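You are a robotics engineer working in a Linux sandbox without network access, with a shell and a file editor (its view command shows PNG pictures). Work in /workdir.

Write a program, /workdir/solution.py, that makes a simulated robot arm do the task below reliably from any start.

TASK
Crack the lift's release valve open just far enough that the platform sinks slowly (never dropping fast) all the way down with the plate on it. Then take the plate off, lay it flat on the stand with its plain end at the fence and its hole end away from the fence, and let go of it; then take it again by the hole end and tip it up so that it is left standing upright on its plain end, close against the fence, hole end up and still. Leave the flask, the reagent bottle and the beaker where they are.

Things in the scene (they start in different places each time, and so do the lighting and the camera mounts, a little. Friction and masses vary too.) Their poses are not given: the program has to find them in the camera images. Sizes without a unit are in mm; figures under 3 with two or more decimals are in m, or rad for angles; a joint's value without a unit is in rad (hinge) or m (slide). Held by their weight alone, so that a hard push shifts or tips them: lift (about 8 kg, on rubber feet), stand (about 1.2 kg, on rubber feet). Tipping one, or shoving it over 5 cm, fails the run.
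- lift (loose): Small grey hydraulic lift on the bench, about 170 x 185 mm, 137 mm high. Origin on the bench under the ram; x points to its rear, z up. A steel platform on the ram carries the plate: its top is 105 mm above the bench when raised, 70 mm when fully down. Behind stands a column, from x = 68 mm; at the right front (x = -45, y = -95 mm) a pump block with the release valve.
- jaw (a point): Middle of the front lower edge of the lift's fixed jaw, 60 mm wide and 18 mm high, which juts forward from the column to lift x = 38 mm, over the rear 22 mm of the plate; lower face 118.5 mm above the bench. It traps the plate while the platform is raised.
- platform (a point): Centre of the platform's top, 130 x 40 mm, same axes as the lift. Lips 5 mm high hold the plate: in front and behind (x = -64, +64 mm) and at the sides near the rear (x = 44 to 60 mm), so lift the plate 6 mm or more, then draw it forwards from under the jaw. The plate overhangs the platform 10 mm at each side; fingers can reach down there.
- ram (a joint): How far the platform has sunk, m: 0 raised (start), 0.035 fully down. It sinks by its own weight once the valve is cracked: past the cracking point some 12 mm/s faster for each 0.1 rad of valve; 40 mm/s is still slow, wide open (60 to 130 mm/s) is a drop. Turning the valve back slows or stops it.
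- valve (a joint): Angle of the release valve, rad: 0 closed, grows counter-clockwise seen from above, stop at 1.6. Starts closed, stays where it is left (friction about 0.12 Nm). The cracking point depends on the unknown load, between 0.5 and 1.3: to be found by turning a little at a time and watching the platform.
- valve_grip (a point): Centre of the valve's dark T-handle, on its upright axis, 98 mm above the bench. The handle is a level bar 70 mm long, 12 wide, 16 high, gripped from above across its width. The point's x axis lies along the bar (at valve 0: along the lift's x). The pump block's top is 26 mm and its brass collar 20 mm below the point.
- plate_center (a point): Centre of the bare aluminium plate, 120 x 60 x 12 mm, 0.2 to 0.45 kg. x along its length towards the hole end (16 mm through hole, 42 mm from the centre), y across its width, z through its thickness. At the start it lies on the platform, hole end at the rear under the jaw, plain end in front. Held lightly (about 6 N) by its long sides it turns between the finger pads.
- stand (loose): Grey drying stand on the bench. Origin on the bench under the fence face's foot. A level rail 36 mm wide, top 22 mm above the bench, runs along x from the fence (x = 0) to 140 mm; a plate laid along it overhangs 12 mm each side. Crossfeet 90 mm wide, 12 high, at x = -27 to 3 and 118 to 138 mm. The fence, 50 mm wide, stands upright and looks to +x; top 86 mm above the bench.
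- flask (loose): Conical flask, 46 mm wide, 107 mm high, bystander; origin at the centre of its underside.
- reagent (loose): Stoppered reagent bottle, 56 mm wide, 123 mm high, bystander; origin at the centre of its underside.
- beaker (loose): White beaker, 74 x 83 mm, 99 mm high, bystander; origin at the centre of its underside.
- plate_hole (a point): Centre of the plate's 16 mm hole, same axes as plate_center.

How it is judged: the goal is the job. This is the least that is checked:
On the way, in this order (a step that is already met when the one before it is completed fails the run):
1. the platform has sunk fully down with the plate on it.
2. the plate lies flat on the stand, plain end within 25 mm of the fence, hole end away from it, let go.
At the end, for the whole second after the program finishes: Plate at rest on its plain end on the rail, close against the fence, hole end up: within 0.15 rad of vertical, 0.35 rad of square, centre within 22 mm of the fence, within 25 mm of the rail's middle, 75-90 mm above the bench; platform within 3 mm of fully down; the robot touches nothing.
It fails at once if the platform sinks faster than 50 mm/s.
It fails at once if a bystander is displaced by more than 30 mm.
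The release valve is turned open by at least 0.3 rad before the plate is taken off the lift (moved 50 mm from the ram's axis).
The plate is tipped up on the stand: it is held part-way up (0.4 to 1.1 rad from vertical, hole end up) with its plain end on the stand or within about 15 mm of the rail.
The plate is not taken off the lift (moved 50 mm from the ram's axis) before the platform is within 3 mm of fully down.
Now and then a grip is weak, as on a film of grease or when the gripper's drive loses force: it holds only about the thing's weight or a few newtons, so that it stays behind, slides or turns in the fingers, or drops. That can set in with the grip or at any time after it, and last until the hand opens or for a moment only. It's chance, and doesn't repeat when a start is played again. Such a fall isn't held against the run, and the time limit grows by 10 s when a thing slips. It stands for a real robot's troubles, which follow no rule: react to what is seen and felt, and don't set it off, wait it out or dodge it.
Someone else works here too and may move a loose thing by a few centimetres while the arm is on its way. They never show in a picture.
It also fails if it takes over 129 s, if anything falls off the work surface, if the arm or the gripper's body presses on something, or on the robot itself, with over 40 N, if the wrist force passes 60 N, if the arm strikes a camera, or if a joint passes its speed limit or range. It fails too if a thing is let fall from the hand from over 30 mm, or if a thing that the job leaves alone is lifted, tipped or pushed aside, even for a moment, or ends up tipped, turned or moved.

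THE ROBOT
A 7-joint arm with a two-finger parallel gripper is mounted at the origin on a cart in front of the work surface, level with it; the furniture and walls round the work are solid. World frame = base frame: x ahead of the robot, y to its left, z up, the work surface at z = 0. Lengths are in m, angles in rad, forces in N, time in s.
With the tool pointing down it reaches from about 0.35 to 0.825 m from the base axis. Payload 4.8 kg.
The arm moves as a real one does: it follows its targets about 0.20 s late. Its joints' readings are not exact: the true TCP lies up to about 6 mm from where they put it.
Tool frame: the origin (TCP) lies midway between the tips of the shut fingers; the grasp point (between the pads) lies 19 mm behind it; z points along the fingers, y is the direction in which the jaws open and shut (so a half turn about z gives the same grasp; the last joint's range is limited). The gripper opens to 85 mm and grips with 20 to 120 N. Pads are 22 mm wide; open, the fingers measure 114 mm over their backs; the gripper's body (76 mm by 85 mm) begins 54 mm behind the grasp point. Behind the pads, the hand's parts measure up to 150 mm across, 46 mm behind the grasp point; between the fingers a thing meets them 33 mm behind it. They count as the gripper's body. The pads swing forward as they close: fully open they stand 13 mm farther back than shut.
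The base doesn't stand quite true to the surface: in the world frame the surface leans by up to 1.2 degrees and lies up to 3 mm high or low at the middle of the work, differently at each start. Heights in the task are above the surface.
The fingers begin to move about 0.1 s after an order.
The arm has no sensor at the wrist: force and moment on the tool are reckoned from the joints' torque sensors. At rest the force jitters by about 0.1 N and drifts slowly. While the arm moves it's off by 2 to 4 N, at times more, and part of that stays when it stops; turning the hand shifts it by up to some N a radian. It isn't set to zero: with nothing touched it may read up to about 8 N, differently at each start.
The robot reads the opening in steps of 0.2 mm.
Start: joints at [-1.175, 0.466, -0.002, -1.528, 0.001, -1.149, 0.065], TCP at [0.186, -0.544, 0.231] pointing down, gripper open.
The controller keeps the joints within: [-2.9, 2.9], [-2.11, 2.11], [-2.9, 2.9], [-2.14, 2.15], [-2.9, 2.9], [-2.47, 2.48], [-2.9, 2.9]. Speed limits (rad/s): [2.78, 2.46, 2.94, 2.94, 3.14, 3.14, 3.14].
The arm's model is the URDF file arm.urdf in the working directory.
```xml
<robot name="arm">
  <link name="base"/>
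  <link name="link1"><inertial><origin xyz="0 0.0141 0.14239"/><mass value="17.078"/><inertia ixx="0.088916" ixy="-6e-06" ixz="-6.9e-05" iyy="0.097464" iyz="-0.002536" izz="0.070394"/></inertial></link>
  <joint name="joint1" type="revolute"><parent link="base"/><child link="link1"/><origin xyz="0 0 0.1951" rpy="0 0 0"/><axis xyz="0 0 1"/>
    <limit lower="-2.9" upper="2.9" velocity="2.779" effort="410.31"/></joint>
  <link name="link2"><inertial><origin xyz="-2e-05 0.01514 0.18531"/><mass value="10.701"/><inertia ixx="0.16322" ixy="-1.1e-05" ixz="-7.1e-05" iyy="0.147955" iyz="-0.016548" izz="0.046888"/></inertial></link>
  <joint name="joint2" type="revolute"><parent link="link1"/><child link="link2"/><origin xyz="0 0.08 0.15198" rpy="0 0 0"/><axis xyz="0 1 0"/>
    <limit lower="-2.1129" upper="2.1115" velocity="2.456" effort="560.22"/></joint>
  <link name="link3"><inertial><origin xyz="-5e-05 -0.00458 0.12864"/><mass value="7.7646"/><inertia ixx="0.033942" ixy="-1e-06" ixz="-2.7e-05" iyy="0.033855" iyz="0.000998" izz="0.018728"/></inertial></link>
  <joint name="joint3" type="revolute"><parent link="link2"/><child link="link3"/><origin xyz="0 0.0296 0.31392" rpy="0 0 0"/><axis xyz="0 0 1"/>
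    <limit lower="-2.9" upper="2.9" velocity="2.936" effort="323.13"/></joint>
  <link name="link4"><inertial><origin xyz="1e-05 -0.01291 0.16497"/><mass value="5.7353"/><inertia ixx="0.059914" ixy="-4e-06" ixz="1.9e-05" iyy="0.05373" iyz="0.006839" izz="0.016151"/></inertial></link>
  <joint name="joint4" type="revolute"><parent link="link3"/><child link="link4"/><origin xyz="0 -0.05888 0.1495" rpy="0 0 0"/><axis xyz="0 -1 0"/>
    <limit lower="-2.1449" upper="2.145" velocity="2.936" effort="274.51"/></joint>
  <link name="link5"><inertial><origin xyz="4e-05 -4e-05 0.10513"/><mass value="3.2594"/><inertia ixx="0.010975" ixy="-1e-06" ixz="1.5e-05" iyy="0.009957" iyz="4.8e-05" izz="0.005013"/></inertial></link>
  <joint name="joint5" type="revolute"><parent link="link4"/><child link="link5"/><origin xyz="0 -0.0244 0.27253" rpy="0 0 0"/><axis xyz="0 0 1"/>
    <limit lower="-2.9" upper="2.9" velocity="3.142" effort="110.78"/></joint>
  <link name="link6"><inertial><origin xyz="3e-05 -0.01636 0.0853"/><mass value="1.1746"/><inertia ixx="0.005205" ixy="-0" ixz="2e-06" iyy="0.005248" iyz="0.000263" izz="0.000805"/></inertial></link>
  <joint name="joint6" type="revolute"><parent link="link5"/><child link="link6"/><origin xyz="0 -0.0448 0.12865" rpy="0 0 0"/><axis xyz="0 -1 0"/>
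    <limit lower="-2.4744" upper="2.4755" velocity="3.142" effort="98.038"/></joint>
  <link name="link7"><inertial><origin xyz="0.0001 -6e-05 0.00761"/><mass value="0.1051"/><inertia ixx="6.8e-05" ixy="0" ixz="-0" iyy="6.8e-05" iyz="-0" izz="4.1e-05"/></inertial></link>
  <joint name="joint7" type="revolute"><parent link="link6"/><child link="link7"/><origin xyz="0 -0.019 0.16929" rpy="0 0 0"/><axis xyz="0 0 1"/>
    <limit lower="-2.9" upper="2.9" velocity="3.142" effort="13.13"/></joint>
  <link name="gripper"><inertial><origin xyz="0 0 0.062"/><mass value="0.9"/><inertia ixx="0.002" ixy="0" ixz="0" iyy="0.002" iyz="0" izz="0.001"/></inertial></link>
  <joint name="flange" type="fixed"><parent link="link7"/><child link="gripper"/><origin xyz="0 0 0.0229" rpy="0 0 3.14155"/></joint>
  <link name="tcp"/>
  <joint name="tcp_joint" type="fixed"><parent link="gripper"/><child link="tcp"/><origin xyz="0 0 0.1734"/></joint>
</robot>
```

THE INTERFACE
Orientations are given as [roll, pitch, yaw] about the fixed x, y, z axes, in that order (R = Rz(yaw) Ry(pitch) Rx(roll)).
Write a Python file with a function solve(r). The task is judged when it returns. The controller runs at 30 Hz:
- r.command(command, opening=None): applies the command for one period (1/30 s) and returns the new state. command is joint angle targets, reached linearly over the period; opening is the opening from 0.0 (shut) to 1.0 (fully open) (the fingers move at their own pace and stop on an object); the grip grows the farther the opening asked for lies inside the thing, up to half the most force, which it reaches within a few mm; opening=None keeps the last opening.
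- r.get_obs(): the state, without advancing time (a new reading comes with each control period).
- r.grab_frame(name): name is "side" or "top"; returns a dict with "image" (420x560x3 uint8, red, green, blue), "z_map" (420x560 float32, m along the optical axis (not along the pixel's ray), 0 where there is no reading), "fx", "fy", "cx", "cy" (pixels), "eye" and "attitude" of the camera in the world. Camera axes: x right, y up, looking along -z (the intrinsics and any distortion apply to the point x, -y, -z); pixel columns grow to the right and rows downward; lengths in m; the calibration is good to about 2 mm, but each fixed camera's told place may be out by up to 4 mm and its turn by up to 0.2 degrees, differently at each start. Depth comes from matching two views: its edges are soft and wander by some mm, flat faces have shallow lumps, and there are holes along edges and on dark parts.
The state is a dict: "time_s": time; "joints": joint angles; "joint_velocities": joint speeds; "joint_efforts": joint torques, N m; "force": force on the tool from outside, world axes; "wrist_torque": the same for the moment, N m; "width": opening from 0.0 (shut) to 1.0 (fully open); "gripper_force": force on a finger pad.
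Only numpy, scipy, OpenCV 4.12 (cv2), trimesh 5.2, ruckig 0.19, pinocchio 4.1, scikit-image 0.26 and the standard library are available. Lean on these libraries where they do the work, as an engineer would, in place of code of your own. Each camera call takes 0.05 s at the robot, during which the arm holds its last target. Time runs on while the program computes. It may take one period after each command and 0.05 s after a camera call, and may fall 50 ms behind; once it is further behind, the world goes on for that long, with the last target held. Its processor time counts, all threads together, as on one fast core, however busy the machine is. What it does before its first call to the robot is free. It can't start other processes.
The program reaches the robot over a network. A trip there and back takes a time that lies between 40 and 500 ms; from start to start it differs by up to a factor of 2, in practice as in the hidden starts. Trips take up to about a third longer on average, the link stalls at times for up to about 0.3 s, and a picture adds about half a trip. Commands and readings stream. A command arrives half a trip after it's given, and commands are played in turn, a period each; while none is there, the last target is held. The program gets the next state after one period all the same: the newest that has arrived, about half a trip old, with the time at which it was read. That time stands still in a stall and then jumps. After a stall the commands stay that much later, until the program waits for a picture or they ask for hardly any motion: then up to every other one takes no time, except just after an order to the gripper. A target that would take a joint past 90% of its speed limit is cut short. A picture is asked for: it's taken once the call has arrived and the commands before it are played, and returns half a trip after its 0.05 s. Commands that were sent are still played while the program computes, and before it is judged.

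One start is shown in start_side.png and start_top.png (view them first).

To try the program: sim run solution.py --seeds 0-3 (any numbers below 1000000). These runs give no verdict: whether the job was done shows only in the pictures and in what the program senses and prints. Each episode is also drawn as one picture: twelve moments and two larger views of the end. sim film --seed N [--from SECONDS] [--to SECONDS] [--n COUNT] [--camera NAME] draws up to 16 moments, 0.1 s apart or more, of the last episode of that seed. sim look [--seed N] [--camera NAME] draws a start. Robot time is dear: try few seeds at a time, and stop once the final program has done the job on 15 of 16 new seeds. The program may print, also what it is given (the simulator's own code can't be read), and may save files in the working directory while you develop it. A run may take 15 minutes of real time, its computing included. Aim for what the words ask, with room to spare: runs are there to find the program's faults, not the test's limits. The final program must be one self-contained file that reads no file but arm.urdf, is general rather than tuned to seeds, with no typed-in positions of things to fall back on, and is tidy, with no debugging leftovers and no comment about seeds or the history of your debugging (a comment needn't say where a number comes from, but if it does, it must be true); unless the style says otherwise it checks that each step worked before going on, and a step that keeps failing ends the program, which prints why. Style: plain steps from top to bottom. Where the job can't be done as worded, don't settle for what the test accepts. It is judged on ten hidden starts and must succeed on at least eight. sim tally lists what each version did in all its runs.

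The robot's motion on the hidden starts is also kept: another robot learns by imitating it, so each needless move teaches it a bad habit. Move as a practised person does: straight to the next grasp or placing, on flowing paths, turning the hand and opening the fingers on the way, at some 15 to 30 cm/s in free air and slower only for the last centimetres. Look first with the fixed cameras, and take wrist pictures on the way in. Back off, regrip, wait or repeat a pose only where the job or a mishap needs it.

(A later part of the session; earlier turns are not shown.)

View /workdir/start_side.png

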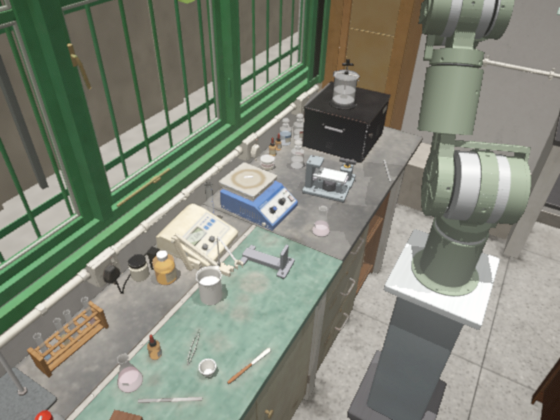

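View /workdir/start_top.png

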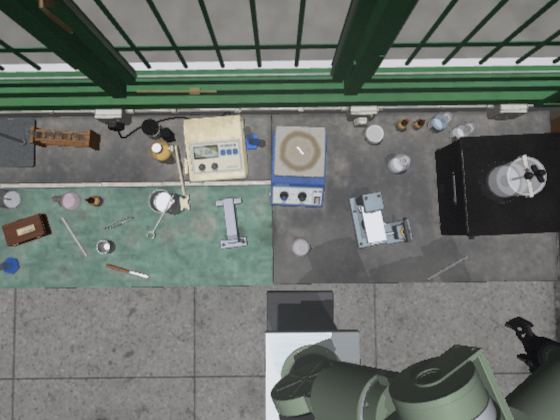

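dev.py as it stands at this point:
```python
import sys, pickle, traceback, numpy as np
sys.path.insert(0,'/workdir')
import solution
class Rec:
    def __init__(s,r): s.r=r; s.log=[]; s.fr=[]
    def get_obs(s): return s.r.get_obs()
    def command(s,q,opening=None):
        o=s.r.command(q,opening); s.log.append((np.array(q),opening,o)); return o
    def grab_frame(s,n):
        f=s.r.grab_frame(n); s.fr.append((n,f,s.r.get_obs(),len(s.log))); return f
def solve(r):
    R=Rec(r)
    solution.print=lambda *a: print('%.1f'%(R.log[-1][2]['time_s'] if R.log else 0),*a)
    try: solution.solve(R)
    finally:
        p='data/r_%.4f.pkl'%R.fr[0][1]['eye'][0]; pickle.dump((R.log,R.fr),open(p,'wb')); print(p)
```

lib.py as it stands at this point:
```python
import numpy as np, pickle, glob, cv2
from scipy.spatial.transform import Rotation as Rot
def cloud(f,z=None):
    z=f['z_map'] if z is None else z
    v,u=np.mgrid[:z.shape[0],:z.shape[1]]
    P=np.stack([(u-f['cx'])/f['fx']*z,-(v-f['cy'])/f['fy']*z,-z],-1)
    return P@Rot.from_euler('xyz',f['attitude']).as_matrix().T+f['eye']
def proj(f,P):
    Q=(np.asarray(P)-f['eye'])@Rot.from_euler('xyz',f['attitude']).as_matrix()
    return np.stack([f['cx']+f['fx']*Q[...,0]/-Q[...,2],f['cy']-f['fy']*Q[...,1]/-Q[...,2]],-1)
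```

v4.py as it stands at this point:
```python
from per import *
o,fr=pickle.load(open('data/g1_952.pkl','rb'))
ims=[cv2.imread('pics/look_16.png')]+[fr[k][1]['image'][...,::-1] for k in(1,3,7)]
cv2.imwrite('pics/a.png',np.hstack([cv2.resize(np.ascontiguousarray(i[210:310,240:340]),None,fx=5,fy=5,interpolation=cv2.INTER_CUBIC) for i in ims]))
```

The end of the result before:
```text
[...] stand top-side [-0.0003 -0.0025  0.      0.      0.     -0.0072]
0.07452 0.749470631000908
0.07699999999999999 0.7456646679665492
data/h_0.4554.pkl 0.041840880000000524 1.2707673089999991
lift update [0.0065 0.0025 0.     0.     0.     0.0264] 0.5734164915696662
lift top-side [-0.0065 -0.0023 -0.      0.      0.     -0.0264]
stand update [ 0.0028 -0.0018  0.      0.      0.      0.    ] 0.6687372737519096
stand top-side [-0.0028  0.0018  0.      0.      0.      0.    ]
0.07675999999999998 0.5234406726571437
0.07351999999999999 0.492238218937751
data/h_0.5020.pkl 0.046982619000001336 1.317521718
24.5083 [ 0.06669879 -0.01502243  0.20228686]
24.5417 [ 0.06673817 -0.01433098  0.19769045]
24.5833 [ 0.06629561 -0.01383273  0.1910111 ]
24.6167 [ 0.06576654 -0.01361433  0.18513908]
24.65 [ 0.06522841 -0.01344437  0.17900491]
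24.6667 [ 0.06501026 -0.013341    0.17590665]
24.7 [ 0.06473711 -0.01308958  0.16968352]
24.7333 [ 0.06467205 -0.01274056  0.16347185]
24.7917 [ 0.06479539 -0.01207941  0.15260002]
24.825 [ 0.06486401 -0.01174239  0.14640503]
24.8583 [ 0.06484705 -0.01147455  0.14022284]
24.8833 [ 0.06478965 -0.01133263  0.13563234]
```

```bash
cd /workdir; sim run dev.py --seeds 2-3
```

```text
seed 2: ran (41.35 s, 1.05 s of it while the program computed)
  peaks (forces smoothed over 0.04 s; joint_speed as a share of its limit): {'wrist_N': 45.16, 'joint_speed': 0.62}; upsets: ['stand was moved 19 mm at 19.6 s']
  printed:
    0.0 lift update [ 0.001   0.0095  0.     -0.      0.      0.0078] 0.5001191845643713
    0.0 lift top-side [-0.0011 -0.0095  0.     -0.      0.     -0.0078]
    0.0 stand update [-0.0038  0.0105  0.      0.      0.      0.0114] 0.7117356747337807
    0.0 stand top-side [ 0.0036 -0.0105  0.     -0.      0.     -0.0114]
    3.9 lift update [-0.0002  0.0022  0.     -0.      0.      0.    ] 0.5243890815102048
    3.9 plate [ 0.      0.      0.0735 -0.      0.      0.    ] 0.5622595215307454
    7.7 closed 0.005418536219375227 0.012039344262295082 28.599501382559538 31.586288460823635
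    11.0 felt [ 0.00015872 -0.00415547 -0.        ] [9.33588985e-04 1.20664656e-03 3.17798034e-05] 0.01103606557377049 49.40966282039881
    13.1 lift update [ 0.     0.001  0.    -0.     0.    -0.015] 0.4887948267349871
    13.1 plate [ 0.0055  0.      0.0715 -0.      0.      0.    ] 0.628271617311048
    16.5 closed 0.0 0.05936065573770492 22.76017516851425 2.4223249908638786
    20.0 stand update [ 0.0178 -0.0065 -0.     -0.      0.     -0.0036] 0.7021515371250053
    20.0 carried [ 0.003   0.      0.005   0.     -0.0078  0.    ] 0.43882598613393875
    24.3 touch -0.00071834418282243
    28.3 stand update [0.0005 0.0015 0.     0.     0.     0.    ] 0.6948467487060442
    28.3 laid [ 0.0785 -0.0065  0.028   0.      0.     -0.0408] 0.6893346458584779
    36.5 upright [ 0.0112 -0.007  -0.0072 -0.      0.1458  0.    ] 0.8045968007710245
    39.4 final [ 0.     -0.0015  0.0202 -0.     -0.3336  0.    ] 0.18257817032382312
    data/r_0.4632.pkl
seed 3: ran (42.1 s, 0.93 s of it while the program computed)
  peaks (forces smoothed over 0.04 s; joint_speed as a share of its limit): {'wrist_N': 55.15, 'joint_speed': 0.59}; upsets: ['stand was moved 25 mm at 2.9 s']
  printed:
    0.0 lift update [ 0.0012 -0.0008  0.      0.      0.     -0.0186] 0.5376626112089979
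    0.0 lift top-side [-0.0013  0.0007  0.      0.      0.      0.0186]
    0.0 stand update [ 0.0002  0.005   0.      0.      0.     -0.0114] 0.5827185488625342
    0.0 stand top-side [-0.0002 -0.005   0.      0.      0.      0.0114]
    5.1 lift update [-0.0008  0.0005  0.      0.      0.      0.    ] 0.5744746755351874
    5.1 plate [0.     0.     0.0742 0.     0.     0.    ] 0.7069722769135723
    8.7 closed -0.006420531600728606 0.012540983606557378 26.59877487467753 -6.33530320206123
    12.0 felt [0.00465061 0.0052416  0.        ] [ 0.00489354 -0.00117432  0.00090849] 0.01103606557377049 49.134990577585995
    14.1 lift update [-0.0012  0.002   0.      0.      0.     -0.0036] 0.583435580747888
    14.1 plate [ 0.004  -0.      0.0728  0.      0.     -0.    ] 0.7251216423978629
    17.8 closed 0.0 0.05919344262295082 22.173246145248413 -2.038932993037857
    21.4 stand update [-0.0162  0.0105 -0.      0.      0.      0.0786] 0.7247440037662035
    21.4 carried [ 0.001  -0.      0.0138 -0.     -0.1992  0.    ] 0.28107106484269023
    25.7 touch -0.0006425680503707627
    29.7 stand update [ 0.002 -0.006  0.     0.     0.    -0.045] 0.707924219824019
    29.7 laid [0.0728 0.005  0.028  0.     0.     0.0786] 0.7078103158871333
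    37.7 upright [-0.0045  0.003   0.0002  0.      0.0864  0.    ] 0.6673368715721628
    40.3 final [ 0.     -0.0033  0.0118  0.      0.2028  0.    ] 0.22635453020915167
    data/r_0.4554.pkl
seed 2 drawn, picture: /workdir/pics/film_10_2.png
seed 3 drawn, picture: /workdir/pics/film_10_3.png
2 run
```

```bash
cd /workdir; cat > show.py <<'E'
import sys,pickle,numpy as np,cv2,pinocchio as pin
from lib import proj
np.set_printoptions(suppress=True,linewidth=200)
model=pin.buildModelFromUrdf('arm.urdf');data=model.createData();TCP=model.getFrameId('tcp')
def fk(q):
    pin.framesForwardKinematics(model,data,np.array(q));return data.oMf[TCP].homogeneous.copy()
def pics(ps):
    rows=[]
    for p in ps:
        log,fr=pickle.load(open(f'data/r_{p}.pkl','rb'));row=[]
        for n,f,o,k in fr[2:]:
            uv=proj(f,fk(o['joints'])[:3,3]*[1,1,0]+[0,0,.08]).round().astype(int);uv=np.clip(uv,45,[510,370])
            im=cv2.resize(np.ascontiguousarray(f['image'][uv[1]-40:uv[1]+40,uv[0]-40:uv[0]+40,::-1]),(400,400),interpolation=cv2.INTER_CUBIC)
            cv2.putText(im,'%s %.1f'%(p,o['time_s']),(5,15),0,.5,(0,255,255));row.append(im)
        row=row[-int(__import__('os').environ.get('N',100)):]
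        rows+=row
    while len(rows)%4: rows.append(rows[0]*0)
    cv2.imwrite('pics/a.png',np.vstack([np.hstack(rows[i:i+4]) for i in range(0,len(rows),4)]))
def trace(p,a,b,st=3):
    log,fr=pickle.load(open(f'data/r_{p}.pkl','rb'))
    for q,w,o in log[::st]:
        if a<=o['time_s']<=b:
            C=fk(q);M=fk(o['joints']);print('%.2f w %.2f %.2f g %.1f'%(o['time_s'],w*85,o['width']*85,o['gripper_force']),o['force'].round(1),(C[:3,3]*1000).round(1),((M-C)[:3,3]*1000).round(1),'%.2f'%np.arctan2(M[1,0],M[0,0]))
if __name__=='__main__':
    if sys.argv[1]=='p': pics(sys.argv[2:])
    else: trace(sys.argv[2],*map(float,sys.argv[3:5]),*map(int,sys.argv[5:]))
E
python show.py p 0.4632 0.4554; python show.py t 0.4632 6 11.3; echo; python show.py t 0.4632 15.5 17.5; echo; python show.py t 0.4632 23.5 38 4
```

View /workdir/pics/a.png

```text
6.08 w 40.00 39.96 g 0.0 [-0.7  1.4 -1.3] [ 425.7 -288.1   81.7] [ 0.1  0.2 -0.4] -0.14
6.17 w 38.33 39.96 g 0.0 [-0.2  1.5 -1.6] [ 425.7 -288.1   81.7] [0.4 0.  0.2] -0.14
6.27 w 33.33 39.96 g 0.0 [ 0.2  1.2 -1.6] [ 425.7 -288.1   81.7] [ 0.4 -0.   0.4] -0.14
6.36 w 28.33 39.96 g 0.0 [ 0.2  1.1 -1.8] [ 425.7 -288.1   81.7] [ 0.4 -0.   0.4] -0.14
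6.45 w 23.33 39.96 g 0.0 [ 0.2  1.1 -1.6] [ 425.7 -288.1   81.7] [ 0.4 -0.   0.4] -0.14
6.57 w 21.93 38.46 g 0.0 [ 0.1  1.2 -1.8] [ 425.7 -288.1   81.7] [ 0.4 -0.   0.3] -0.14
6.67 w 20.53 33.61 g 0.0 [ 0.1  1.2 -1.7] [ 425.7 -288.1   81.7] [ 0.4 -0.   0.4] -0.14
6.72 w 19.13 30.77 g 0.0 [ 0.3  1.2 -1.8] [ 425.7 -288.1   81.7] [ 0.4 -0.   0.4] -0.14
6.83 w 17.73 25.42 g 0.0 [ 0.2  1.2 -1.7] [ 425.7 -288.1   81.7] [ 0.4 -0.   0.4] -0.14
6.97 w 16.33 22.07 g 6.1 [ -2.2 -10.8   0.4] [ 425.6 -288.8   81.7] [0.5 0.5 0.4] -0.14
7.06 w 14.93 20.90 g 11.1 [ -8.4 -20.3   3.2] [ 425.3 -290.9   81.7] [1.  2.3 0.5] -0.14
7.17 w 13.53 19.23 g 14.2 [ -9.8 -25.8   3.5] [ 425.1 -292.8   81.6] [1.2 3.7 0.6] -0.14
7.28 w 12.13 18.06 g 16.1 [-10.9 -29.6   3.5] [ 424.9 -293.6   81.6] [1.2 4.1 0.6] -0.14
7.35 w 10.73 17.22 g 18.4 [-12.  -33.6   3.1] [ 424.9 -293.9   81.6] [1.2 4.1 0.7] -0.15
7.46 w 10.00 15.89 g 21.3 [-11.1 -39.5   2.1] [ 424.9 -294.    81.6] [1.1 3.8 0.8] -0.15
7.55 w 10.00 14.55 g 18.0 [ -8.9 -33.7   1.7] [ 424.9 -293.9   81.6] [0.9 3.4 0.8] -0.14
7.65 w 10.00 13.04 g 15.7 [  0.5 -30.7  -0.5] [ 424.9 -293.6   81.6] [0.4 2.3 0.8] -0.14
7.77 w 10.00 11.70 g 35.1 [  9.8 -20.1   2.2] [ 425.  -293.5   81.6] [0.1 1.7 0.8] -0.14
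7.86 w 10.00 11.04 g 50.3 [ 10.7 -19.1   4.8] [ 425.  -293.5   81.6] [0.1 1.6 0.8] -0.14
7.97 w 10.00 11.04 g 50.4 [ 11.6 -18.2   4.7] [ 425.  -293.1   81.6] [0.  1.2 0.8] -0.14
8.06 w 10.00 11.04 g 50.4 [ 11.6 -18.2   4.7] [ 425.1 -292.4   81.6] [-0.1  0.5  0.8] -0.14
8.11 w 10.00 11.04 g 50.4 [ 11.6 -18.1   4.7] [ 425.1 -292.1   81.6] [-0.1  0.2  0.8] -0.14
8.27 w 10.00 11.04 g 50.4 [ 11.6 -18.1   4.7] [ 425.2 -292.    81.6] [-0.1  0.1  0.8] -0.14
8.35 w 10.00 11.04 g 50.4 [ 11.7 -18.1   4.8] [ 425.2 -291.9   81.6] [-0.1  0.1  0.8] -0.14
8.44 w 10.00 11.04 g 50.4 [ 11.7 -18.2   4.7] [ 425.2 -291.9   81.6] [-0.1  0.   0.8] -0.14
8.57 w 10.00 11.04 g 50.5 [ 11.1 -18.7   4.4] [ 425.2 -291.9   81.6] [-0.2  0.   0.8] -0.14
8.67 w 10.00 11.04 g 50.5 [ 11.6 -19.9   4.8] [ 425.2 -291.9   81.6] [-0.2  0.   0.8] -0.12
8.76 w 10.00 11.04 g 50.5 [ 11.3 -21.9   3.2] [ 425.2 -291.9   81.6] [-0.2 -0.   0.8] -0.10
8.88 w 10.00 11.04 g 50.8 [ 12.8 -23.5   4.5] [ 425.5 -292.    81.6] [-0.5  0.   0.8] -0.05
8.97 w 10.00 11.04 g 51.1 [ 11.5 -25.8   2.8] [ 426.1 -292.1   81.6] [-1.1  0.1  0.8] -0.01
9.07 w 10.00 11.04 g 51.3 [  6.7 -26.9   4.8] [ 426.7 -292.2   81.7] [-1.7  0.1  0.8] 0.05
9.17 w 10.00 11.04 g 51.6 [  6.7 -33.8   4.3] [ 427.3 -292.2   81.7] [-2.2  0.1  0.8] 0.11
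9.27 w 10.00 11.04 g 51.9 [  7.4 -36.    3. ] [ 427.7 -292.3   81.7] [-2.6  0.1  0.8] 0.17
9.38 w 10.00 11.04 g 51.8 [  5.2 -33.4   5.9] [ 428.1 -292.3   81.7] [-3.   0.2  0.8] 0.23
9.47 w 10.00 11.04 g 51.8 [  4.9 -35.9   5.2] [ 428.1 -292.3   81.7] [-3.   0.2  0.8] 0.28
9.52 w 10.00 11.04 g 52.0 [  4.9 -38.5   4.7] [ 427.9 -292.3   81.7] [-2.8  0.1  0.8] 0.31
9.62 w 10.00 11.04 g 50.4 [ -3.8 -34.   -2.2] [ 427.8 -292.3   81.7] [-2.5 -0.   0.9] 0.37
9.74 w 10.00 11.04 g 49.8 [ -5.4 -34.7  -7.2] [ 427.6 -292.3   81.7] [-2.2 -0.1  1. ] 0.45
9.87 w 10.00 11.04 g 49.5 [ -8.6 -32.8  -9.5] [ 427.4 -292.3   81.7] [-1.9 -0.2  1. ] 0.52
9.97 w 10.00 11.04 g 49.4 [ -7.4 -32.6 -10.8] [ 427.1 -292.3   81.7] [-1.6 -0.2  1. ] 0.58
10.07 w 10.00 11.04 g 49.5 [ -6.1 -29.7 -11.2] [ 426.9 -292.3   81.7] [-1.4 -0.2  1. ] 0.63
10.17 w 10.00 11.04 g 49.5 [ -4.6 -32.2 -11.6] [ 426.7 -292.3   81.7] [-1.1 -0.2  1. ] 0.68
10.22 w 10.00 11.04 g 49.5 [ -4.  -32.9 -11. ] [ 426.5 -292.3   81.6] [-0.9 -0.2  1. ] 0.71
10.37 w 10.00 11.04 g 49.5 [ -2.3 -30.  -11.8] [ 426.4 -292.3   81.6] [-0.8 -0.2  1. ] 0.80
10.45 w 10.00 11.04 g 49.5 [ -0.2 -31.2 -12.1] [ 426.2 -292.3   81.6] [-0.6 -0.2  1. ] 0.85
10.57 w 10.00 11.04 g 49.5 [  0.6 -28.4 -12.7] [ 426.1 -292.3   81.6] [-0.5 -0.2  1. ] 0.93
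10.61 w 10.00 11.04 g 49.5 [  1.6 -28.9 -12.8] [ 426.1 -292.3   81.6] [-0.4 -0.2  1. ] 0.95
10.78 w 10.00 11.04 g 49.5 [  5.4 -25.3 -12.4] [ 426.  -292.3   81.7] [-0.3 -0.1  1. ] 1.04
10.88 w 10.00 11.04 g 49.4 [  5.6 -26.9 -14.5] [ 425.9 -292.3   81.7] [-0.2 -0.1  1. ] 1.09
10.97 w 10.00 11.04 g 49.4 [  7.  -23.5 -13.3] [ 425.9 -292.3   81.7] [-0.2 -0.1  1. ] 1.12
11.01 w 36.00 11.04 g 49.4 [  7.3 -24.9 -13.2] [ 425.9 -292.3   81.7] [-0.2 -0.1  1. ] 1.13
11.10 w 36.00 11.04 g 49.4 [  8.2 -24.3 -13.1] [ 425.9 -292.3   81.7] [-0.2 -0.1  1. ] 1.14
11.28 w 36.00 11.04 g 49.4 [  8.2 -23.7 -12.4] [ 425.9 -292.3   81.7] [-0.2 -0.1  1. ] 1.15

15.53 w 67.60 75.08 g 0.0 [-1.4  2.4 -1. ] [ 476.4 -202.    54.4] [-0.  -0.5 -0.1] -0.16
15.61 w 66.20 71.40 g 0.0 [-1.6  2.6 -1. ] [ 476.4 -202.    54.4] [ 0.1 -0.6  0.2] -0.16
15.72 w 64.80 70.06 g 0.0 [-1.8  1.7 -1.3] [ 476.4 -202.    54.4] [ 0.2 -0.4  0.3] -0.16
15.82 w 63.40 69.06 g 0.0 [-1.9  2.2 -1.4] [ 476.4 -202.    54.4] [ 0.3 -0.2  0.3] -0.16
15.86 w 62.00 68.56 g 0.0 [-2.   2.2 -1.4] [ 476.4 -202.    54.4] [ 0.3 -0.2  0.3] -0.16
15.94 w 60.60 67.22 g 0.0 [-2.   2.2 -1.4] [ 476.4 -202.    54.4] [ 0.3 -0.2  0.3] -0.16
16.12 w 59.20 64.88 g 0.0 [-1.9  2.2 -1.4] [ 476.4 -202.    54.4] [ 0.3 -0.2  0.3] -0.16
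16.21 w 57.80 63.54 g 0.0 [-0.9  2.  -1.3] [ 476.4 -202.    54.4] [-0.1 -0.1  0.1] -0.16
16.28 w 56.40 62.54 g 0.0 [-0.4  1.1 -2.1] [ 476.4 -202.    54.4] [-0.6  0.1 -0.1] -0.16
16.40 w 55.00 60.87 g 0.0 [-0.3  1.2 -2.3] [ 476.4 -202.    54.4] [-0.6  0.3 -0.1] -0.16
16.51 w 54.00 59.53 g 11.6 [-2.4  2.5  9.7] [ 476.4 -202.    54.4] [-0.5  0.5 -0.1] -0.16
16.62 w 54.00 58.69 g 47.8 [-4.6  2.9 17.4] [ 476.4 -202.    54.4] [-0.4  0.5  0.1] -0.16
16.68 w 54.00 58.36 g 60.7 [-4.   2.1 12.7] [ 476.4 -202.    54.4] [-0.3  0.4  0.2] -0.16
16.77 w 54.00 58.36 g 62.0 [-2.6  1.1  7.2] [ 476.4 -202.    54.6] [-0.3  0.4  0.1] -0.16
16.79 w 54.00 58.36 g 62.0 [-2.7  1.1  7.2] [ 476.4 -202.    57.5] [-0.3  0.4 -2.8] -0.16
16.98 w 54.00 58.36 g 62.0 [-2.7  1.   7.1] [ 475.8 -201.9   65.4] [  0.4   0.3 -10.7] -0.16
17.06 w 54.00 58.36 g 62.0 [-2.7  1.   7.2] [ 468.2 -200.7   72.9] [  8.   -0.9 -18.2] -0.16
17.19 w 54.00 58.36 g 62.0 [-2.7  1.   7.1] [ 448.6 -197.6   75.4] [ 27.6  -4.  -20.7] -0.16
17.32 w 54.00 58.36 g 62.0 [-2.8  1.1  7.1] [ 438.9 -196.    92.4] [ 37.3  -5.6 -37.7] -0.16
17.38 w 54.00 58.36 g 63.7 [-1.   0.8 -1.2] [ 438.9 -196.   120.3] [ 37.3  -5.6 -65.5] -0.16
17.44 w 54.00 58.36 g 64.8 [-0.2  0.9 -7.6] [ 439.1 -195.2  147.5] [ 37.5  -6.5 -91.9] -0.16

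23.54 w 54.00 58.36 g 64.7 [-1.2 -0.6 -3.6] [548.5 276.7  14.6] [ 0.1 -0.1  2.4] -0.17
23.66 w 54.00 58.36 g 64.7 [-1.5 -0.1 -4.3] [548.5 276.7  14. ] [ 0.1 -0.1  2.4] -0.17
23.81 w 54.00 58.36 g 64.7 [-2.  -0.7 -3.5] [548.5 276.7  13.3] [0.3 0.  2.7] -0.17
23.94 w 54.00 58.36 g 64.7 [-1.1 -0.  -2.7] [548.5 276.7  12.6] [ 0.5 -0.1  2.8] -0.17
24.07 w 54.00 58.36 g 64.7 [-0.7  0.4 -2.4] [548.5 276.7  12. ] [ 0.5 -0.1  2.8] -0.17
24.23 w 54.00 58.36 g 64.7 [ 0.9  0.8 -1.8] [548.5 276.7  11.3] [ 0.1 -0.3  2.4] -0.17
24.34 w 54.20 58.36 g 67.2 [-1.7  1.3 19.2] [548.6 276.3  13.6] [ 0.   0.  -0.1] -0.17
24.48 w 54.60 58.36 g 67.4 [-5.  -0.4 20.4] [548.6 276.3  13.6] [ 0.1  0.  -0.1] -0.17
24.62 w 55.00 58.36 g 69.8 [-8.8 -1.5 41.8] [548.6 276.3  13.6] [ 0.2  0.1 -0.3] -0.17
24.73 w 55.40 58.36 g 70.1 [-9.1 -1.6 44.4] [548.6 276.3  13.6] [ 0.2  0.1 -0.3] -0.17
24.88 w 55.80 58.36 g 70.1 [-9.1 -1.5 44.5] [548.6 276.3  13.6] [ 0.2  0.1 -0.3] -0.17
24.99 w 56.20 58.36 g 70.1 [-9.1 -1.5 44.5] [548.6 276.3  13.6] [ 0.2  0.1 -0.3] -0.17
25.06 w 56.60 58.36 g 70.1 [-9.1 -1.6 44.5] [548.6 276.3  13.6] [ 0.2  0.1 -0.3] -0.17
25.28 w 57.00 58.36 g 70.1 [-9.1 -1.6 44.4] [548.6 276.3  13.6] [ 0.2  0.1 -0.3] -0.17
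25.43 w 57.40 58.36 g 70.1 [-9.2 -1.6 44.4] [548.6 276.3  13.6] [ 0.2  0.1 -0.3] -0.17
25.52 w 57.80 58.36 g 70.1 [-9.1 -1.5 44.5] [548.6 276.3  13.6] [ 0.2  0.1 -0.3] -0.17
25.67 w 58.20 58.36 g 70.1 [-9.1 -1.6 44.4] [548.6 276.3  13.6] [ 0.2  0.1 -0.3] -0.17
25.82 w 58.60 58.36 g 70.1 [-9.1 -1.6 44.3] [548.6 276.3  13.6] [ 0.2  0.1 -0.3] -0.17
25.93 w 59.00 58.36 g 70.1 [-9.  -1.6 44.5] [548.6 276.3  13.6] [ 0.2  0.1 -0.3] -0.17
26.10 w 59.40 58.36 g 68.6 [-8.7 -1.6 43.5] [548.6 276.3  13.6] [ 0.2  0.1 -0.3] -0.17
26.22 w 59.80 58.52 g 55.8 [-6.7 -1.2 36. ] [548.6 276.3  13.6] [ 0.1  0.1 -0.4] -0.17
26.34 w 60.20 58.86 g 39.5 [-4.3 -1.  26.1] [548.6 276.3  13.6] [ 0.1  0.1 -0.4] -0.17
26.37 w 60.60 59.03 g 36.0 [-3.8 -0.9 23.6] [548.6 276.3  13.6] [ 0.1  0.1 -0.4] -0.17
26.59 w 61.00 59.53 g 9.5 [ 0.1 -0.5  7. ] [548.6 276.3  13.6] [ 0.1  0.  -0.5] -0.17
26.74 w 61.40 59.86 g 0.3 [ 0.4 -1.5 -0.5] [548.6 276.3  13.6] [ 0.   0.  -0.5] -0.17
26.88 w 61.80 60.20 g 0.0 [ 0.3 -1.   0.3] [548.6 276.3  13.6] [ 0.   0.  -0.5] -0.17
27.02 w 78.00 60.70 g 0.0 [ 0.3 -1.   0.2] [548.6 276.3  13.6] [ 0.   0.  -0.5] -0.17
27.15 w 78.00 61.03 g 0.0 [ 0.2 -1.   0.2] [548.6 276.3  13.6] [ 0.   0.  -0.5] -0.17
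27.27 w 78.00 61.37 g 0.0 [ 0.2 -1.   0.3] [548.6 276.3  13.7] [ 0.   0.  -0.5] -0.17
27.38 w 78.00 61.70 g 0.0 [ 0.1 -1.   0.2] [548.6 276.3  16.4] [ 0.   0.  -3.3] -0.17
27.55 w 78.00 73.41 g 0.0 [ 0.2 -1.   0.3] [554.1 275.3  24.3] [ -5.5   1.  -11.2] -0.17
27.70 w 78.00 77.92 g 0.0 [ 0.2 -1.   0.3] [569.7 272.6  33.2] [-21.1   3.7 -20.1] -0.17
27.83 w 78.00 77.92 g 0.0 [ 0.2 -1.   0.3] [587.  269.7  41. ] [-38.3   6.6 -27.9] -0.17
27.95 w 78.00 77.92 g 0.0 [ 0.5  0.1 -0.7] [597.4 267.9  45.7] [-49.4   8.  -32.5] -0.17
28.07 w 78.00 77.92 g 0.0 [ 0.9  1.6 -3.3] [599.8 267.4  46.8] [-54.4   5.1 -31. ] -0.17
28.21 w 78.00 77.92 g 0.0 [-2.1  0.9 -1.9] [599.8 267.4  46.8] [-44.3   3.4 -20.9] -0.17
28.91 w 77.99 77.92 g 0.0 [ 1.4 -0.  -1.2] [599.8 267.4  46.8] [-1.2 -0.3 -1.1] -0.17
29.05 w 76.60 77.92 g 0.0 [ 1.1 -0.1 -1.8] [599.8 267.4  43.9] [-0.7 -0.   2.2] -0.17
29.18 w 72.11 77.92 g 0.0 [ 1.1 -0.6 -1.8] [599.8 267.4  34.5] [-0.6  0.  11.7] -0.17
29.32 w 68.00 77.75 g 0.0 [ 1.  -0.7 -2. ] [599.8 267.4  24. ] [-0.5  0.1 22.1] -0.17
29.43 w 68.00 75.91 g 0.0 [ 0.9 -0.6 -1.9] [599.8 267.4  17.5] [-0.5  0.1 28.7] -0.17
29.59 w 67.80 70.40 g 0.0 [-0.2  1.  -1.5] [599.8 267.4  16.8] [ 1.7  1.1 25.1] -0.17
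29.73 w 67.00 68.06 g 0.0 [ 0.2  0.7 -1.7] [599.8 267.4  16.8] [ 2.8  1.6 14.2] -0.17
29.83 w 66.20 68.06 g 0.0 [-1.1 -0.2 -2.2] [599.8 267.4  16.8] [2.1 1.2 5.2] -0.17
29.99 w 65.40 67.89 g 0.0 [-1.5 -0.6 -1.8] [599.8 267.4  16.8] [ 0.2 -0.2 -0.8] -0.17
30.12 w 64.60 67.05 g 0.0 [-0.7 -0.4 -1.9] [599.8 267.4  16.8] [-0.3 -0.4 -1.3] -0.17
30.21 w 63.80 66.55 g 0.0 [-0.7 -0.1 -2. ] [599.8 267.4  16.8] [-0.3 -0.4 -1.4] -0.17
30.37 w 63.00 65.71 g 0.0 [-0.6 -0.1 -1.7] [599.8 267.4  16.8] [-0.4 -0.5 -1.6] -0.17
30.52 w 62.20 64.71 g 0.0 [-0.7 -0.1 -2.1] [599.8 267.4  16.8] [-0.5 -0.5 -1.4] -0.17
30.63 w 61.40 64.04 g 0.0 [-1.1 -0.5 -2.1] [599.8 267.4  16.8] [-0.3  0.  -0.6] -0.17
30.63 w 60.60 64.04 g 0.0 [-1.1 -0.5 -2.1] [599.8 267.4  16.8] [-0.3  0.  -0.6] -0.17
30.92 w 59.80 62.37 g 0.0 [-0.4 -0.3 -2.8] [599.8 267.4  16.8] [0.1 0.4 0.2] -0.17
31.02 w 59.50 62.20 g 0.0 [-0.4 -0.3 -2.7] [599.8 267.4  16.8] [0.1 0.4 0.2] -0.17
31.15 w 59.50 62.04 g 0.2 [-0.5 -0.5 -2.3] [599.8 267.4  16.8] [0.1 0.4 0.2] -0.17
31.32 w 59.50 61.03 g 0.0 [ 0.  -0.1 -2.5] [599.8 267.4  16.8] [0.2 0.1 0.2] -0.17
31.46 w 59.50 60.20 g 0.2 [ 0.3 -0.4 -2.2] [599.8 267.4  16.8] [ 0.3 -0.1  0.2] -0.17
31.57 w 59.49 59.70 g 4.8 [-0.7 -0.3  1.2] [599.8 267.4  16.8] [ 0.4 -0.2  0.3] -0.17
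31.72 w 59.48 59.53 g 5.2 [-0.7 -0.3  1.4] [599.8 267.4  16.8] [ 0.4 -0.2  0.3] -0.17
31.82 w 59.48 59.53 g 5.2 [-0.7 -0.3  1.4] [599.8 267.4  16.8] [ 0.4 -0.2  0.3] -0.17
31.97 w 59.47 59.53 g 5.2 [-0.8 -0.3  1.4] [599.8 267.4  16.8] [ 0.4 -0.2  0.3] -0.17
32.12 w 59.47 59.53 g 5.2 [-0.8 -0.3  1.3] [599.8 267.4  16.8] [ 0.4 -0.2  0.3] -0.17
32.25 w 59.46 59.53 g 5.5 [-0.8 -0.3  1.5] [599.8 267.4  16.8] [ 0.4 -0.2  0.3] -0.17
32.38 w 59.46 59.53 g 5.6 [-0.8 -0.3  1.7] [599.8 267.4  16.8] [ 0.4 -0.2  0.3] -0.17
32.48 w 59.45 59.53 g 5.7 [-0.9 -0.3  1.8] [599.8 267.4  16.8] [ 0.4 -0.2  0.3] -0.17
32.65 w 59.45 59.53 g 5.9 [-1.  -0.4  1.9] [599.8 267.4  16.8] [ 0.4 -0.2  0.3] -0.17
32.77 w 59.45 59.53 g 6.1 [-1.  -0.3  2. ] [599.8 267.4  16.8] [ 0.4 -0.2  0.3] -0.17
32.92 w 59.45 59.53 g 6.2 [-0.9 -0.3  2.1] [599.8 267.4  16.8] [ 0.4 -0.2  0.3] -0.17
33.00 w 59.45 59.53 g 6.2 [-0.9 -0.3  2.1] [599.8 267.4  17.1] [ 0.4 -0.2 -0. ] -0.17
33.18 w 59.46 59.53 g 6.3 [-1.1 -0.2  2.2] [599.7 267.4  18.6] [ 0.5 -0.2 -1.5] -0.17
33.31 w 59.46 59.53 g 6.3 [-1.  -0.4  2.2] [599.4 267.4  21.9] [ 0.8 -0.1 -4.8] -0.17
33.42 w 59.46 59.53 g 6.3 [-1.  -0.3  2.1] [598.7 267.5  27. ] [ 1.5 -0.2 -9.9] -0.17
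33.56 w 59.46 59.53 g 6.3 [-1.  -0.3  2.2] [597.4 267.6  33.7] [  2.8  -0.3 -16.6] -0.17
33.73 w 59.47 59.53 g 6.1 [-0.4 -0.1 -3.6] [595.3 267.8  41.4] [  4.9  -0.5 -24.2] -0.17
33.83 w 59.47 59.53 g 6.3 [ 0.1  0.8 -5.8] [592.6 268.1  49.2] [  7.9  -0.7 -31.4] -0.17
33.96 w 59.47 59.53 g 6.3 [ 1.5 -0.8 -6.8] [589.2 268.6  56.7] [ 12.2  -0.6 -36.4] -0.17
34.11 w 59.47 59.53 g 6.3 [ 1.6  0.6 -6.7] [585.3 269.1  64. ] [ 14.2  -2.1 -38.6] -0.17
34.25 w 59.48 59.53 g 6.3 [ 0.4 -0.2 -6.9] [580.8 269.8  70.9] [ 17.7  -3.2 -38.2] -0.17
34.35 w 59.48 59.53 g 6.2 [ 0.3  1.1 -6.9] [575.8 270.5  77.4] [ 21.7  -4.5 -38.9] -0.17
34.47 w 59.48 59.53 g 6.2 [ 1.5 -0.5 -6.9] [570.4 271.4  83.5] [ 25.   -5.  -38.1] -0.17
34.66 w 59.48 59.53 g 6.2 [-1.3  1.3 -6.4] [564.4 272.3  89.2] [ 25.5  -3.8 -33. ] -0.17
34.78 w 59.48 59.53 g 6.1 [-1.6 -0.7 -6.8] [558.  273.3  94.3] [ 28.   -3.9 -31.5] -0.17
34.92 w 59.48 59.53 g 6.1 [ 0.  -1.2 -6.4] [551.3 274.4  98.9] [ 30.2  -4.2 -29.4] -0.17
35.00 w 59.49 59.53 g 6.1 [-1.1  0.1 -5.1] [544.2 275.5 103. ] [ 34.2  -4.9 -29.3] -0.17
35.17 w 59.49 59.53 g 6.1 [-0.7  1.  -6.2] [536.8 276.7 106.5] [ 34.6  -5.  -24.5] -0.17
35.29 w 59.49 59.53 g 6.2 [ 1.6  0.6 -5.5] [529.2 278.  109.4] [ 37.2  -5.4 -22.3] -0.17
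35.46 w 59.49 59.53 g 6.2 [-0.4  0.5 -6.3] [521.4 279.3 111.7] [ 37.1  -5.5 -18. ] -0.17
35.58 w 59.49 59.53 g 6.3 [ 1.2 -0.1 -7.1] [513.4 280.6 113.3] [ 38.8  -5.8 -15.3] -0.17
35.72 w 59.49 59.53 g 6.3 [ 1.9  0.7 -6.7] [505.8 281.9 114.2] [ 39.   -6.2 -12.1] -0.17
35.84 w 59.50 59.53 g 6.3 [ 1.5  1.6 -6. ] [499.4 283.  114.6] [37.8 -6.5 -9.1] -0.17
35.98 w 59.50 59.53 g 6.3 [ 1.4  0.6 -6.3] [494.8 283.8 114.6] [34.1 -6.4 -6. ] -0.17
36.12 w 59.50 59.53 g 6.3 [-0.5  1.4 -5.7] [492.1 284.3 114.5] [29.5 -5.  -3.4] -0.17
36.25 w 59.50 59.53 g 6.3 [-0.1  1.1 -5.4] [491.  284.5 114.4] [23.1 -3.6 -1.6] -0.17
36.39 w 59.50 59.53 g 6.3 [-2.   1.1 -6. ] [490.8 284.5 114.4] [15.3 -2.2 -0.3] -0.17
36.48 w 59.50 59.53 g 6.6 [-0.6 -0.3 -1.5] [490.8 284.5 114.4] [11.2 -1.6  0.2] -0.17
37.33 w 59.90 59.53 g 8.0 [ 3.1 -0.3 11.6] [490.8 284.5 114.4] [ 0.7 -0.   0.6] -0.17
37.48 w 60.70 59.53 g 8.0 [ 3.1 -0.3 11.7] [490.8 284.5 114.4] [0.7 0.  0.6] -0.17
37.58 w 61.50 59.53 g 8.0 [ 3.1 -0.3 11.8] [490.8 284.5 114.4] [ 0.7 -0.   0.6] -0.17
37.59 w 62.30 59.53 g 8.0 [ 3.1 -0.4 11.8] [490.8 284.5 114.4] [0.7 0.  0.6] -0.17
37.89 w 63.10 60.70 g 0.0 [ 2.1  0.1 -1.8] [490.8 284.5 114.4] [-0.1 -0.5  0. ] -0.17
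```

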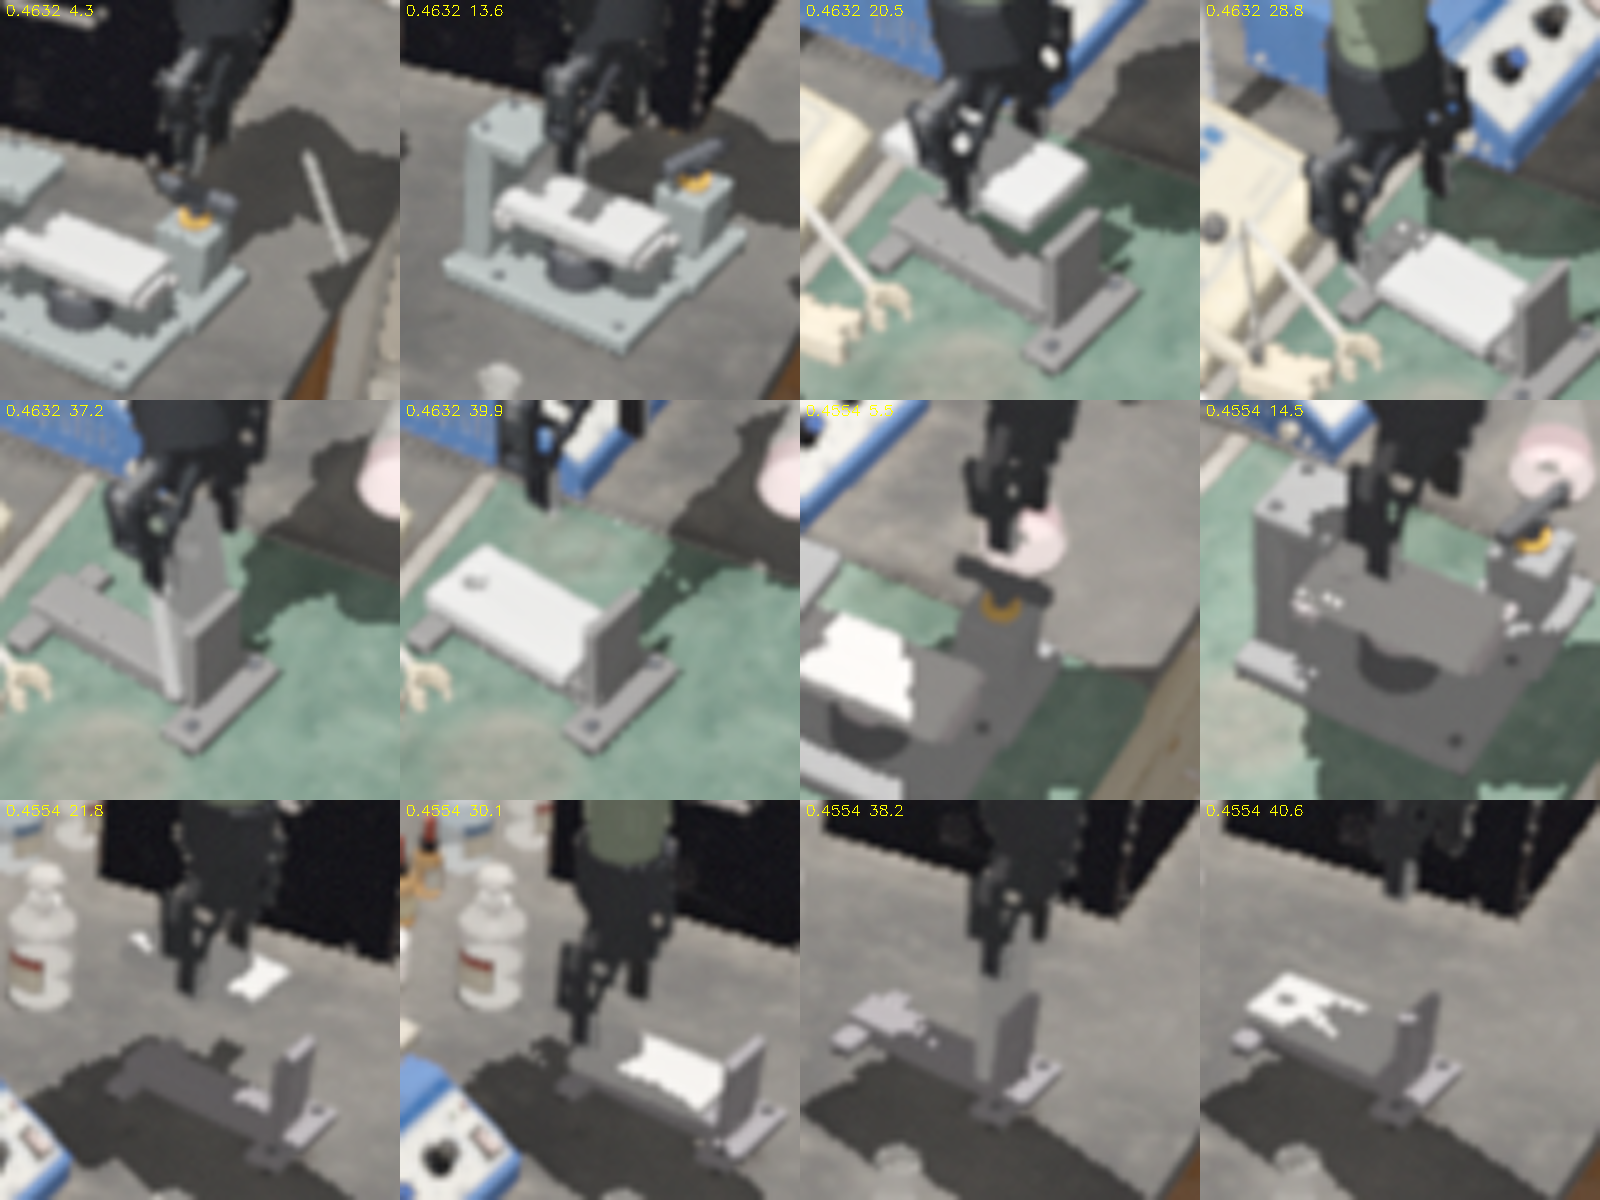

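```bash
cd /workdir; sim tally; for t in 33.9 34.6 35.2 35.8 36.2 37.0; do sim film --seed 2 --from $t --to $t --n 1 --camera side; done; python -c "
import cv2,glob,os,numpy as np
L=sorted(glob.glob('pics/part_*_2.png'),key=os.path.getmtime)[-6:]
im=[cv2.imread(p) for p in L];print(im[0].shape);s=im[0].shape[1]/560
im=[cv2.resize(i[int(205*s):int(285*s),int(215*s):int(295*s)],(600,600),interpolation=cv2.INTER_CUBIC) for i in im]
cv2.imwrite('pics/a.png',np.vstack([np.hstack(im[:3]),np.hstack(im[3:])]))"
```

View /workdir/pics/a.png

```text
version 1, grab.py: 4 runs, on seeds 0-3; peak wrist force 0 N, highest fall 0 mm, largest shift of a thing to be left alone 0 mm
version 2, grab2.py: 2 runs, on seeds 3-4; peak wrist force 0 N, highest fall 0 mm, largest shift of a thing to be left alone 0 mm
version 3, exp1.py: 2 runs, on seeds 2-3; peak wrist force 62 N, highest fall 0 mm, largest shift of a thing to be left alone 0 mm
version 4, dev.py: 2 runs, on seeds 2-3; peak wrist force 55 N, highest fall 26 mm, largest shift of a thing to be left alone 0 mm
The program as it stands hasn't run.
picture: /workdir/pics/part_3_2.png
picture: /workdir/pics/part_4_2.png
picture: /workdir/pics/part_5_2.png
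picture: /workdir/pics/part_6_2.png
picture: /workdir/pics/part_7_2.png
picture: /workdir/pics/part_8_2.png
(450, 1200, 3)
```

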